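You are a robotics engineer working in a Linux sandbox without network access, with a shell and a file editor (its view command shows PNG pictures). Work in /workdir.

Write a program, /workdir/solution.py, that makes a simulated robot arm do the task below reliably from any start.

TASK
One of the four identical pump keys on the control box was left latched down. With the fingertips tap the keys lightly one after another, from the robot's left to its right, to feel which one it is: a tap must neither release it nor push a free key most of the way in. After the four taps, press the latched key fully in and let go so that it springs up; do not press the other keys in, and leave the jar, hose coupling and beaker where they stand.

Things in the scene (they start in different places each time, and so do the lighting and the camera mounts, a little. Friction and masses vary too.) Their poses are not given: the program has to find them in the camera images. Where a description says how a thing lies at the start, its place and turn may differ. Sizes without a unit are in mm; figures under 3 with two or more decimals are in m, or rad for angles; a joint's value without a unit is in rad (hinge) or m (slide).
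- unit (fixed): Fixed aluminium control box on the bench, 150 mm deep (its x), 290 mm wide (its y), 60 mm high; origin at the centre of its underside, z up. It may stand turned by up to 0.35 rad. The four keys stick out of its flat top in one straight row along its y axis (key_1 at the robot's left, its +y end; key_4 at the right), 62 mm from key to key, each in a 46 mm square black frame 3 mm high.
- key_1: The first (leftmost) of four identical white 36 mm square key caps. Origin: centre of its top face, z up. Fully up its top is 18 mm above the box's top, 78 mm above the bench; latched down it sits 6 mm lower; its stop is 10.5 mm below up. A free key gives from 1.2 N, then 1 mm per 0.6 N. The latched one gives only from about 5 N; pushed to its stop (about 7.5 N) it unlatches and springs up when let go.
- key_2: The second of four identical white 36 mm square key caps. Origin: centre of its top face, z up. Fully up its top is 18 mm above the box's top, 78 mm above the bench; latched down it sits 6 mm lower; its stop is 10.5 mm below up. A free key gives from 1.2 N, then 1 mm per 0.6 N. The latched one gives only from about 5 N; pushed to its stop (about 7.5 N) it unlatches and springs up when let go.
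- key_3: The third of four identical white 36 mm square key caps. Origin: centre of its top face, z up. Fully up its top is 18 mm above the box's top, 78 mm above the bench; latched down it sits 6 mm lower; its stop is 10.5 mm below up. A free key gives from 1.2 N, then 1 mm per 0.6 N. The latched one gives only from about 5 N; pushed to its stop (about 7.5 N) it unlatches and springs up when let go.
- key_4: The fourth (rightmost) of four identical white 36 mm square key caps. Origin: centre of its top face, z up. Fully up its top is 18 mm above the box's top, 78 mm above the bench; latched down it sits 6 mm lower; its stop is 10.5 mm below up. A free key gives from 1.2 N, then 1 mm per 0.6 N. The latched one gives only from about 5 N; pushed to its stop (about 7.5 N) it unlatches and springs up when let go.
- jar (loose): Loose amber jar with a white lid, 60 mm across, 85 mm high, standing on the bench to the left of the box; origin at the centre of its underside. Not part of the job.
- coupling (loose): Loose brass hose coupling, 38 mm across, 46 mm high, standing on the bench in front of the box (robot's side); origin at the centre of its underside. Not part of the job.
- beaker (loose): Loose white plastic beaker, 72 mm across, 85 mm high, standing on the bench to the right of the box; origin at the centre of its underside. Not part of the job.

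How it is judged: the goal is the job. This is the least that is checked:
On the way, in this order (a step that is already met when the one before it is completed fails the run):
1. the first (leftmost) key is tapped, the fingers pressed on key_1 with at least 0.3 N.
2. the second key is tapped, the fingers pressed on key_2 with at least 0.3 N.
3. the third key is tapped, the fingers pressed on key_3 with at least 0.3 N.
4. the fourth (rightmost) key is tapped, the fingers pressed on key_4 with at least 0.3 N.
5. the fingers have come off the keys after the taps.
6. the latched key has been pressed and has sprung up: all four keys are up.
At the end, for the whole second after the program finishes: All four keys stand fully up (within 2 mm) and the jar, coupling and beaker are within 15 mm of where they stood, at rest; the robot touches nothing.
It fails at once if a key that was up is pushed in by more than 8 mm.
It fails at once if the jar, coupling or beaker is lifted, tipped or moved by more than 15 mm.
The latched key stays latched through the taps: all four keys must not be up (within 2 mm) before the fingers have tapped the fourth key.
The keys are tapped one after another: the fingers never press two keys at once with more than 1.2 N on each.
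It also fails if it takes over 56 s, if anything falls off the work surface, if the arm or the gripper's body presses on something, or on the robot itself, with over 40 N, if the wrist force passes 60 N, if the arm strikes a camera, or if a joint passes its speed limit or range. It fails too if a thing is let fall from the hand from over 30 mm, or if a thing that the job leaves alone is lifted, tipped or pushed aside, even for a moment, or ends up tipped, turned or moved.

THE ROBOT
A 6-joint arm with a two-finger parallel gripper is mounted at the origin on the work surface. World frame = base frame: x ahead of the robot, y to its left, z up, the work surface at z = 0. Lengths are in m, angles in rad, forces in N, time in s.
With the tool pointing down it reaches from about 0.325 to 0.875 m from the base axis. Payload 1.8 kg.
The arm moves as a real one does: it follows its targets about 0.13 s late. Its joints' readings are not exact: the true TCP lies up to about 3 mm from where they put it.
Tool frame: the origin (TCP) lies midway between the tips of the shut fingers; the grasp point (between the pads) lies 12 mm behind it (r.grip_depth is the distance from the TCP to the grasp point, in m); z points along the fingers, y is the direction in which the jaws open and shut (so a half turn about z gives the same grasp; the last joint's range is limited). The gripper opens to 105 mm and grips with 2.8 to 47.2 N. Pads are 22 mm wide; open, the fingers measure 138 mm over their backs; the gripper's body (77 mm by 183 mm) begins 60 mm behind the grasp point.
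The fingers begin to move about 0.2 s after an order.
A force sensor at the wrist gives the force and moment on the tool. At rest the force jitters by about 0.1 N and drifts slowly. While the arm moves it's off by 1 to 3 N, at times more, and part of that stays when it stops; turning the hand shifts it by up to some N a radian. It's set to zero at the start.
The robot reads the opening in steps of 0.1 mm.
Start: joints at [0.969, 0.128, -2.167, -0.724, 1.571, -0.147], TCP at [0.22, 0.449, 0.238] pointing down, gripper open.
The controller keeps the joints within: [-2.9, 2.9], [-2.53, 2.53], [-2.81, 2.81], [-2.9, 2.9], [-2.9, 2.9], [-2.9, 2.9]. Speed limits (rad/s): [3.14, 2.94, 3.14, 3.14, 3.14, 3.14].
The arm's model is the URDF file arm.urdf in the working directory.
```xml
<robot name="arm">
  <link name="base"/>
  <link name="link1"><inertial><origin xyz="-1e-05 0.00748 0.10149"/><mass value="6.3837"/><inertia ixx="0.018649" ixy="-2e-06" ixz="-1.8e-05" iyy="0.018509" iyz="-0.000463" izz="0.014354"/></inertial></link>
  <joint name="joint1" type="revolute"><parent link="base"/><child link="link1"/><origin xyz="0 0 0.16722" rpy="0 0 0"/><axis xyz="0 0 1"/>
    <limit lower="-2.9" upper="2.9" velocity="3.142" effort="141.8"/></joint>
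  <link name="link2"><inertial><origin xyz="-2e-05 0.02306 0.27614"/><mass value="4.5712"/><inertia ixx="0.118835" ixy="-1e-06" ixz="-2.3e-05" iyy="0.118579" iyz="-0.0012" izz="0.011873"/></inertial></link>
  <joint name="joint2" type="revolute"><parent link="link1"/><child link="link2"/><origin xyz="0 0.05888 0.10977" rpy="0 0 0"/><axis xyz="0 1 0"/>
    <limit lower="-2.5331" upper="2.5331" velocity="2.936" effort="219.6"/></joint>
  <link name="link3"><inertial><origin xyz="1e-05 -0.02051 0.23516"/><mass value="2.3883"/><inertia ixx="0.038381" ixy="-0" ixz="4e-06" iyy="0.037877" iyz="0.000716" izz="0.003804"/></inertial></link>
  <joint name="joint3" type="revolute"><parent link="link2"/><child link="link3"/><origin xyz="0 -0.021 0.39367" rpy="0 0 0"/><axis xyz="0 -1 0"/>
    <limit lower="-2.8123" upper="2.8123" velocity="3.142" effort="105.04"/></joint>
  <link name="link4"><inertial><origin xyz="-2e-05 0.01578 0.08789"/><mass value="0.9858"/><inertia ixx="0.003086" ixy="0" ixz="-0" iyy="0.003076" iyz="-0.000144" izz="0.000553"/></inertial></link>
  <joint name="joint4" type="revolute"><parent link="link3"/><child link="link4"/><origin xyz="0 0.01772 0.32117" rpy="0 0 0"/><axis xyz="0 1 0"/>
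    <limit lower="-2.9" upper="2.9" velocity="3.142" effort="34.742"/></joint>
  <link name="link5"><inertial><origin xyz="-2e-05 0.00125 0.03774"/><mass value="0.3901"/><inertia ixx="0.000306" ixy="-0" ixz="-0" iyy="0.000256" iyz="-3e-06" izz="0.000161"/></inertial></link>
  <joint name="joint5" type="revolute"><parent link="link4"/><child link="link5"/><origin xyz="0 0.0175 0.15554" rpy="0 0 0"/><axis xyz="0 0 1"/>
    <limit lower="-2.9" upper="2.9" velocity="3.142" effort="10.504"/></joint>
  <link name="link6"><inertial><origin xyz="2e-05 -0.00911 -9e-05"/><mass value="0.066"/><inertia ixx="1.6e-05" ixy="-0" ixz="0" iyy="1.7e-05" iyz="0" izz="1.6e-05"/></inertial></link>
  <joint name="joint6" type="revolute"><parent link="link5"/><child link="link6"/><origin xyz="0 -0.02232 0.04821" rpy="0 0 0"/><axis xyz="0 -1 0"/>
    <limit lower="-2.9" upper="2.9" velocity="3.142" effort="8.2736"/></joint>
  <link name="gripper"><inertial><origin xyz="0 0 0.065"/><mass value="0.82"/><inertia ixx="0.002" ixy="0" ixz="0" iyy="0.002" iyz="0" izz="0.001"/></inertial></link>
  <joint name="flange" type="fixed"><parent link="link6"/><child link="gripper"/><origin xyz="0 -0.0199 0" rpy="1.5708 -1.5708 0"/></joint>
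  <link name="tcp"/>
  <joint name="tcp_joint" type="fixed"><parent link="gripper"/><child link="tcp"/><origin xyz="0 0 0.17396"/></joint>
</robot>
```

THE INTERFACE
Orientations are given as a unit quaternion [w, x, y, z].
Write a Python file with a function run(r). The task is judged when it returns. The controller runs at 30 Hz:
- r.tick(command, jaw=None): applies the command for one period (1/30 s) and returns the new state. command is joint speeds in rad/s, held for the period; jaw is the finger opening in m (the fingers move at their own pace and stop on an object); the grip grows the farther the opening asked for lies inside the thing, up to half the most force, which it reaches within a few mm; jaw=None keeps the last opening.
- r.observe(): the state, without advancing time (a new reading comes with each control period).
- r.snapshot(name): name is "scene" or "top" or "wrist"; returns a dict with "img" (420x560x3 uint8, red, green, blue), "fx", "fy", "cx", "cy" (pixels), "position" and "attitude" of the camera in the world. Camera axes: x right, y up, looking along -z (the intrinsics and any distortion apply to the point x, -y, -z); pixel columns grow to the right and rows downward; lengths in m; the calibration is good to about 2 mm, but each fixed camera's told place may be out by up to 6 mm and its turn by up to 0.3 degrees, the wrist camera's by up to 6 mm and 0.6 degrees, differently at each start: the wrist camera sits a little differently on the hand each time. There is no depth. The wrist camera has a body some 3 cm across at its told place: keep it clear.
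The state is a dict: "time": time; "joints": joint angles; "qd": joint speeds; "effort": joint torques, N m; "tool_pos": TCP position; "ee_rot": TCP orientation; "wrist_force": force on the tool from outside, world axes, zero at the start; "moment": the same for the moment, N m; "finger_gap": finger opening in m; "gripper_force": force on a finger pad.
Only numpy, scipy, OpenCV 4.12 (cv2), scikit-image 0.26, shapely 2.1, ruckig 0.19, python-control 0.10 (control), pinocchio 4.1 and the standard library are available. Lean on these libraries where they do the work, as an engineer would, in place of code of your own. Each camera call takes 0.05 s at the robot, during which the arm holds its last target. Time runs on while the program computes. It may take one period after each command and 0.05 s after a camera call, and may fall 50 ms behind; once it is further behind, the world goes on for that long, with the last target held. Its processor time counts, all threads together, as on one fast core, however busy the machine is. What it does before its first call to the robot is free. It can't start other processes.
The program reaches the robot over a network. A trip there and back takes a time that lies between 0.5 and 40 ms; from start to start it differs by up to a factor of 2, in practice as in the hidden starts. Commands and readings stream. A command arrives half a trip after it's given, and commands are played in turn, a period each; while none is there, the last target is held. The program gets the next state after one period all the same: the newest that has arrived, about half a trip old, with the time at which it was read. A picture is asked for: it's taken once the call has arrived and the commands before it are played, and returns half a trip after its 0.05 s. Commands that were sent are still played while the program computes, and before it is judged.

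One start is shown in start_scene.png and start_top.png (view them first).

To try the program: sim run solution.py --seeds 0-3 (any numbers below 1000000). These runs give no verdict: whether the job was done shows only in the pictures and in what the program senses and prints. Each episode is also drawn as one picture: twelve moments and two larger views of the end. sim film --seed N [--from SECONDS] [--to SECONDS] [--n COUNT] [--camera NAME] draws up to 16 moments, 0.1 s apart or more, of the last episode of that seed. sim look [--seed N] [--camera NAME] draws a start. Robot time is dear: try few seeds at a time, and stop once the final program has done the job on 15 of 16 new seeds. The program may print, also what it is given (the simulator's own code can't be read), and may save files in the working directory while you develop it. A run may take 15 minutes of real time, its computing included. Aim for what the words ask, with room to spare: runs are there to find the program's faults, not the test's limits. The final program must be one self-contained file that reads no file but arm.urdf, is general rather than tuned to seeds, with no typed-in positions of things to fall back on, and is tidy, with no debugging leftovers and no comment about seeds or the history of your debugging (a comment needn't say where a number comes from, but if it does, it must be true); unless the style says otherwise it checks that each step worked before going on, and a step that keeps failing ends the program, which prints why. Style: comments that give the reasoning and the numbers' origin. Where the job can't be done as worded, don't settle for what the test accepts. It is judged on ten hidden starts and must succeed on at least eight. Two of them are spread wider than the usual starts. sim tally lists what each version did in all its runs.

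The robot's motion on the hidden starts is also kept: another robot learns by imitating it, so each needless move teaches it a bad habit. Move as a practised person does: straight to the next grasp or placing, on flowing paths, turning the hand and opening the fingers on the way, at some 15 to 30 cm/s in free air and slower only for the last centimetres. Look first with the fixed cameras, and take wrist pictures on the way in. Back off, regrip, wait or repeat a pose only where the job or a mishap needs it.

View /workdir/start_scene.png

View /workdir/start_top.png

```bash
cd /workdir; ls -la; cat arm.urdf | head -50; sim --help; nproc
```

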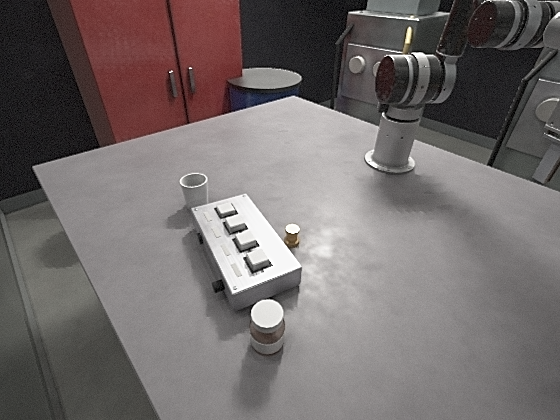

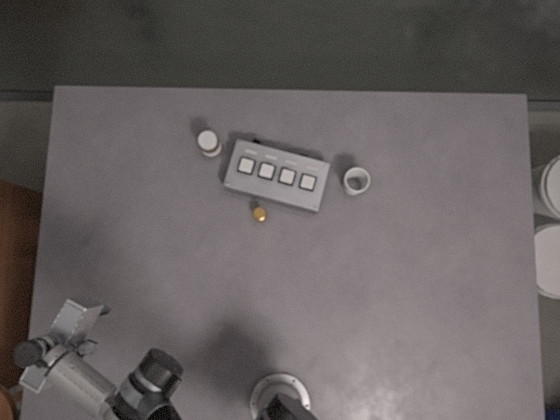

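```text
total 672
drwxr-xr-x  3 agent agent   4096 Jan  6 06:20 .
drwxr-xr-x 23 root  root    4096 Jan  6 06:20 ..
-rw-r--r--  1 agent agent   3051 Jan  1  1970 arm.urdf
drwxr-xr-x  2 agent agent   4096 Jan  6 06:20 pics
-rw-r--r--  1 agent agent 356161 Jan  1  1970 start_scene.png
-rw-r--r--  1 agent agent 312468 Jan  1  1970 start_top.png
<robot name="arm">
  <link name="base"/>
  <link name="link1"><inertial><origin xyz="-1e-05 0.00748 0.10149"/><mass value="6.3837"/><inertia ixx="0.018649" ixy="-2e-06" ixz="-1.8e-05" iyy="0.018509" iyz="-0.000463" izz="0.014354"/></inertial></link>
  <joint name="joint1" type="revolute"><parent link="base"/><child link="link1"/><origin xyz="0 0 0.16722" rpy="0 0 0"/><axis xyz="0 0 1"/>
    <limit lower="-2.9" upper="2.9" velocity="3.142" effort="141.8"/></joint>
  <link name="link2"><inertial><origin xyz="-2e-05 0.02306 0.27614"/><mass value="4.5712"/><inertia ixx="0.118835" ixy="-1e-06" ixz="-2.3e-05" iyy="0.118579" iyz="-0.0012" izz="0.011873"/></inertial></link>
  <joint name="joint2" type="revolute"><parent link="link1"/><child link="link2"/><origin xyz="0 0.05888 0.10977" rpy="0 0 0"/><axis xyz="0 1 0"/>
    <limit lower="-2.5331" upper="2.5331" velocity="2.936" effort="219.6"/></joint>
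  <link name="link3"><inertial><origin xyz="1e-05 -0.02051 0.23516"/><mass value="2.3883"/><inertia ixx="0.038381" ixy="-0" ixz="4e-06" iyy="0.037877" iyz="0.000716" izz="0.003804"/></inertial></link>
  <joint name="joint3" type="revolute"><parent link="link2"/><child link="link3"/><origin xyz="0 -0.021 0.39367" rpy="0 0 0"/><axis xyz="0 -1 0"/>
    <limit lower="-2.8123" upper="2.8123" velocity="3.142" effort="105.04"/></joint>
  <link name="link4"><inertial><origin xyz="-2e-05 0.01578 0.08789"/><mass value="0.9858"/><inertia ixx="0.003086" ixy="0" ixz="-0" iyy="0.003076" iyz="-0.000144" izz="0.000553"/></inertial></link>
  <joint name="joint4" type="revolute"><parent link="link3"/><child link="link4"/><origin xyz="0 0.01772 0.32117" rpy="0 0 0"/><axis xyz="0 1 0"/>
    <limit lower="-2.9" upper="2.9" velocity="3.142" effort="34.742"/></joint>
  <link name="link5"><inertial><origin xyz="-2e-05 0.00125 0.03774"/><mass value="0.3901"/><inertia ixx="0.000306" ixy="-0" ixz="-0" iyy="0.000256" iyz="-3e-06" izz="0.000161"/></inertial></link>
  <joint name="joint5" type="revolute"><parent link="link4"/><child link="link5"/><origin xyz="0 0.0175 0.15554" rpy="0 0 0"/><axis xyz="0 0 1"/>
    <limit lower="-2.9" upper="2.9" velocity="3.142" effort="10.504"/></joint>
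  <link name="link6"><inertial><origin xyz="2e-05 -0.00911 -9e-05"/><mass value="0.066"/><inertia ixx="1.6e-05" ixy="-0" ixz="0" iyy="1.7e-05" iyz="0" izz="1.6e-05"/></inertial></link>
  <joint name="joint6" type="revolute"><parent link="link5"/><child link="link6"/><origin xyz="0 -0.02232 0.04821" rpy="0 0 0"/><axis xyz="0 -1 0"/>
    <limit lower="-2.9" upper="2.9" velocity="3.142" effort="8.2736"/></joint>
  <link name="gripper"><inertial><origin xyz="0 0 0.065"/><mass value="0.82"/><inertia ixx="0.002" ixy="0" ixz="0" iyy="0.002" iyz="0" izz="0.001"/></inertial></link>
  <joint name="flange" type="fixed"><parent link="link6"/><child link="gripper"/><origin xyz="0 -0.0199 0" rpy="1.5708 -1.5708 0"/></joint>
  <link name="tcp"/>
  <joint name="tcp_joint" type="fixed"><parent link="gripper"/><child link="tcp"/><origin xyz="0 0 0.17396"/></joint>
</robot>usage: sim [-h] {run,look,film,tally} ...

positional arguments:
  {run,look,film,tally}

options:
  -h, --help            show this help message and exit
4
```

```bash
cd /workdir; sim run -h; sim look -h; sim film -h; ls pics; for s in 1 2 3 4 5 6; do sim look --seed $s --camera top; done; sim look --seed 1 --camera wrist; ls pics
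```

```text
usage: sim run [-h] [--seeds SEEDS] [--film] program

positional arguments:
  program

options:
  -h, --help     show this help message and exit
  --seeds SEEDS
  --film
usage: sim look [-h] [--seed SEED] [--camera CAMERA]

options:
  -h, --help       show this help message and exit
  --seed SEED
  --camera CAMERA
usage: sim film [-h] [--seed SEED] [--from START] [--to STOP] [--n N]
                [--camera CAMERA]

options:
  -h, --help       show this help message and exit
  --seed SEED
  --from START
  --to STOP
  --n N
  --camera CAMERA
picture: /workdir/pics/look_1.png
picture: /workdir/pics/look_2.png
picture: /workdir/pics/look_3.png
picture: /workdir/pics/look_4.png
picture: /workdir/pics/look_5.png
picture: /workdir/pics/look_6.png
picture: /workdir/pics/look_7.png
look_1.png
look_2.png
look_3.png
look_4.png
look_5.png
look_6.png
look_7.png
```

```bash
cd /workdir; python3 -c "
import cv2,numpy as np
im=[cv2.imread(f'pics/look_{i}.png') for i in range(1,8)]
print([i.shape for i in im])
cv2.imwrite('m.png',np.vstack([np.hstack(im[:3]),np.hstack(im[3:6])]))
"
```

View /workdir/m.png

View /workdir/pics/look_7.png

```text
[(420, 560, 3), (420, 560, 3), (420, 560, 3), (420, 560, 3), (420, 560, 3), (420, 560, 3), (420, 560, 3)]
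```

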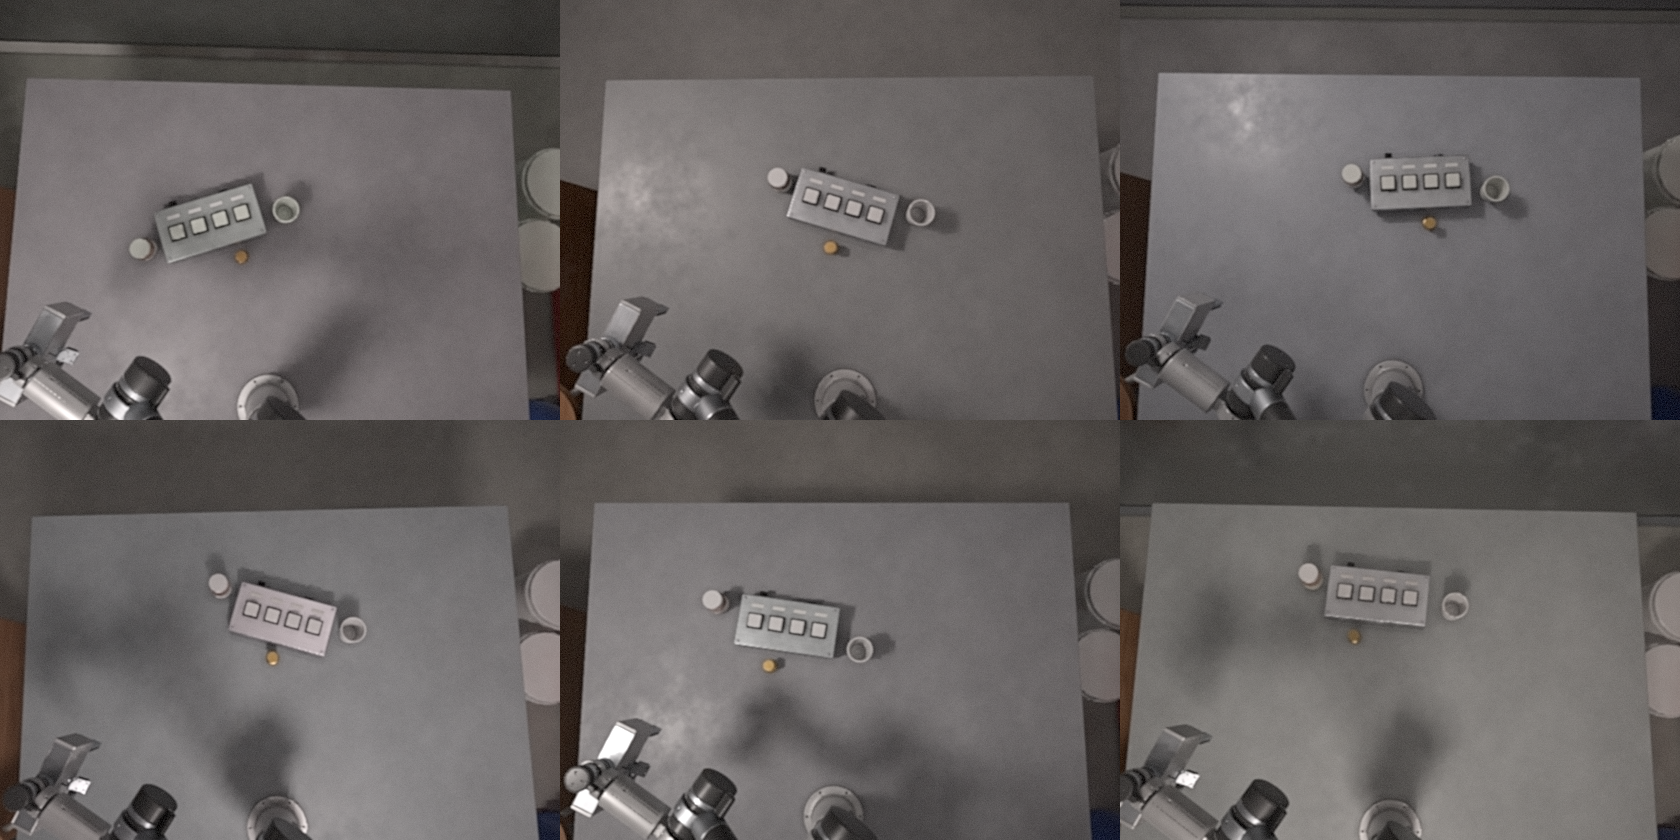

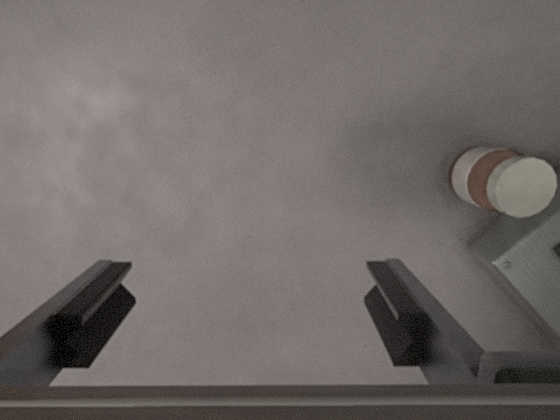

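```bash
cd /workdir; mkdir -p data; cat > grab.py <<'E'
import pickle, time, numpy as np
def run(r):
    s=r.observe(); print(s, r.grip_depth)
    d={n:r.snapshot(n) for n in ("top","scene","wrist")}
    for n in d: print(n,{k:v for k,v in d[n].items() if k!='img'})
    d['s']=s
    pickle.dump(d,open(f'data/g_{time.time():.3f}.pkl','wb'))
E
sim run grab.py --seeds 0-2; ls data
```

```text
seed 0: ran (1.46 s)
  peaks (forces smoothed over 0.04 s; joint_speed as a share of its limit): {'wrist_N': 0.01, 'joint_speed': 0.0}
  printed:
    {'time': 0.0, 'joints': array([ 0.96929061,  0.12880085, -2.16787565, -0.7237379 ,  1.57080423,
           -0.14672469]), 'qd': array([ 4.26890298e-04, -2.64310003e-04, -7.69523628e-04, -6.33131146e-04,
           -3.29741275e-04,  2.47998426e-05]), 'effort': array([ 1.85342886e-03, -2.55267745e+01,  1.92387078e+01, -3.29473968e+00,
           -8.35679562e-03,  1.57495951e-03]), 'tool_pos': array([0.21930935, 0.44871142, 0.23759238]), 'ee_rot': array([ 4.24604335e-04,  8.48311254e-01,  5.29496807e-01, -9.83391335e-04]), 'wrist_force': array([0., 0., 0.]), 'moment': array([-8.53928778e-05, -1.20150507e-03,  7.26802913e-04]), 'gripper_force': 0.0, 'finger_gap': 0.105336} 0.0115
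    top {'fx': 408.47593674652165, 'fy': 408.47593674652165, 'cx': 274.0339132290852, 'cy': 217.3777933178809, 'position': array([0.38565697, 0.00390018, 1.21945797]), 'attitude': array([ 0.70981544,  0.0410635 , -0.0404224 , -0.70202697])}
    scene {'fx': 308.98466906631074, 'fy': 308.98466906631074, 'cx': 279.7706028803982, 'cy': 207.3044484210011, 'position': array([0.94769073, 0.4453635 , 0.53030467]), 'attitude': array([0.33492201, 0.17151698, 0.41339702, 0.82916348])}
    wrist {'fx': 364.9058653893294, 'fy': 364.9058653893294, 'cx': 275.5552718454854, 'cy': 212.01202847676308, 'position': array([0.257555  , 0.50985373, 0.39193946]), 'attitude': array([ 0.96529535, -0.13144383,  0.03049778, -0.22360076])}
seed 1: ran (1.45 s)
  peaks (forces smoothed over 0.04 s; joint_speed as a share of its limit): {'wrist_N': 0.01, 'joint_speed': 0.0}
  printed:
    {'time': 0.0, 'joints': array([ 0.969302  ,  0.12881129, -2.16789154, -0.72374924,  1.57080744,
           -0.14669455]), 'qd': array([-0.00020123,  0.00017847, -0.00063556, -0.0002929 ,  0.00141812,
            0.00081734]), 'effort': array([ 2.73879370e-03, -2.55321283e+01,  1.92407285e+01, -3.29413336e+00,
           -3.84517344e-03,  3.74386122e-03]), 'tool_pos': array([0.21930095, 0.44871036, 0.23758248]), 'ee_rot': array([ 4.26146190e-04,  8.48316210e-01,  5.29488851e-01, -9.90895652e-04]), 'wrist_force': array([0., 0., 0.]), 'moment': array([0.01392613, 0.00928355, 0.00524752]), 'gripper_force': 0.0, 'finger_gap': 0.105336} 0.0115
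    top {'fx': 408.47593674652165, 'fy': 408.47593674652165, 'cx': 274.0339132290852, 'cy': 217.3777933178809, 'position': array([0.38501653, 0.02457615, 1.20134569]), 'attitude': array([ 0.71135164,  0.03325649, -0.05084081, -0.70020573])}
    scene {'fx': 308.98466906631074, 'fy': 308.98466906631074, 'cx': 279.7706028803982, 'cy': 207.3044484210011, 'position': array([0.93184157, 0.46611157, 0.53074272]), 'attitude': array([0.31966756, 0.14712764, 0.41375825, 0.83962505])}
    wrist {'fx': 364.9058653893294, 'fy': 364.9058653893294, 'cx': 275.5552718454854, 'cy': 212.01202847676308, 'position': array([0.25755783, 0.50985206, 0.39194391]), 'attitude': array([ 0.96529535, -0.13144383,  0.03049778, -0.22360076])}
seed 2: ran (1.45 s)
  peaks (forces smoothed over 0.04 s; joint_speed as a share of its limit): {'wrist_N': 0.01, 'joint_speed': 0.0}
  printed:
    {'time': 0.0, 'joints': array([ 0.96931734,  0.12881168, -2.16788422, -0.72373896,  1.57079505,
           -0.14668541]), 'qd': array([-3.14500757e-04, -3.88634399e-04,  7.17697615e-04,  7.26232906e-05,
            9.78003275e-04, -6.43088550e-04]), 'effort': array([ 1.86809585e-03, -2.55357271e+01,  1.92385482e+01, -3.29482107e+00,
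           -7.98633092e-03, -2.99911627e-03]), 'tool_pos': array([0.21929679, 0.44871296, 0.23758345]), 'ee_rot': array([ 4.32507039e-04,  8.48314565e-01,  5.29491484e-01, -9.89943435e-04]), 'wrist_force': array([0., 0., 0.]), 'moment': array([-0.00021378,  0.00202316,  0.00152565]), 'gripper_force': 0.0, 'finger_gap': 0.105336} 0.0115
    top {'fx': 408.47593674652165, 'fy': 408.47593674652165, 'cx': 274.0339132290852, 'cy': 217.3777933178809, 'position': array([ 0.38283547, -0.00408252,  1.2025918 ]), 'attitude': array([ 0.70612328,  0.05068041, -0.02888438, -0.70568201])}
    scene {'fx': 308.98466906631074, 'fy': 308.98466906631074, 'cx': 279.7706028803982, 'cy': 207.3044484210011, 'position': array([0.92021182, 0.47160153, 0.52483069]), 'attitude': array([0.30619554, 0.16349897, 0.42117222, 0.83792979])}
    wrist {'fx': 364.9058653893294, 'fy': 364.9058653893294, 'cx': 275.5552718454854, 'cy': 212.01202847676308, 'position': array([0.25756364, 0.50984458, 0.39195131]), 'attitude': array([ 0.96529535, -0.13144383,  0.03049778, -0.22360076])}
3 run
g_1799216443.087.pkl
g_1799216443.089.pkl
g_1799216443.585.pkl
```

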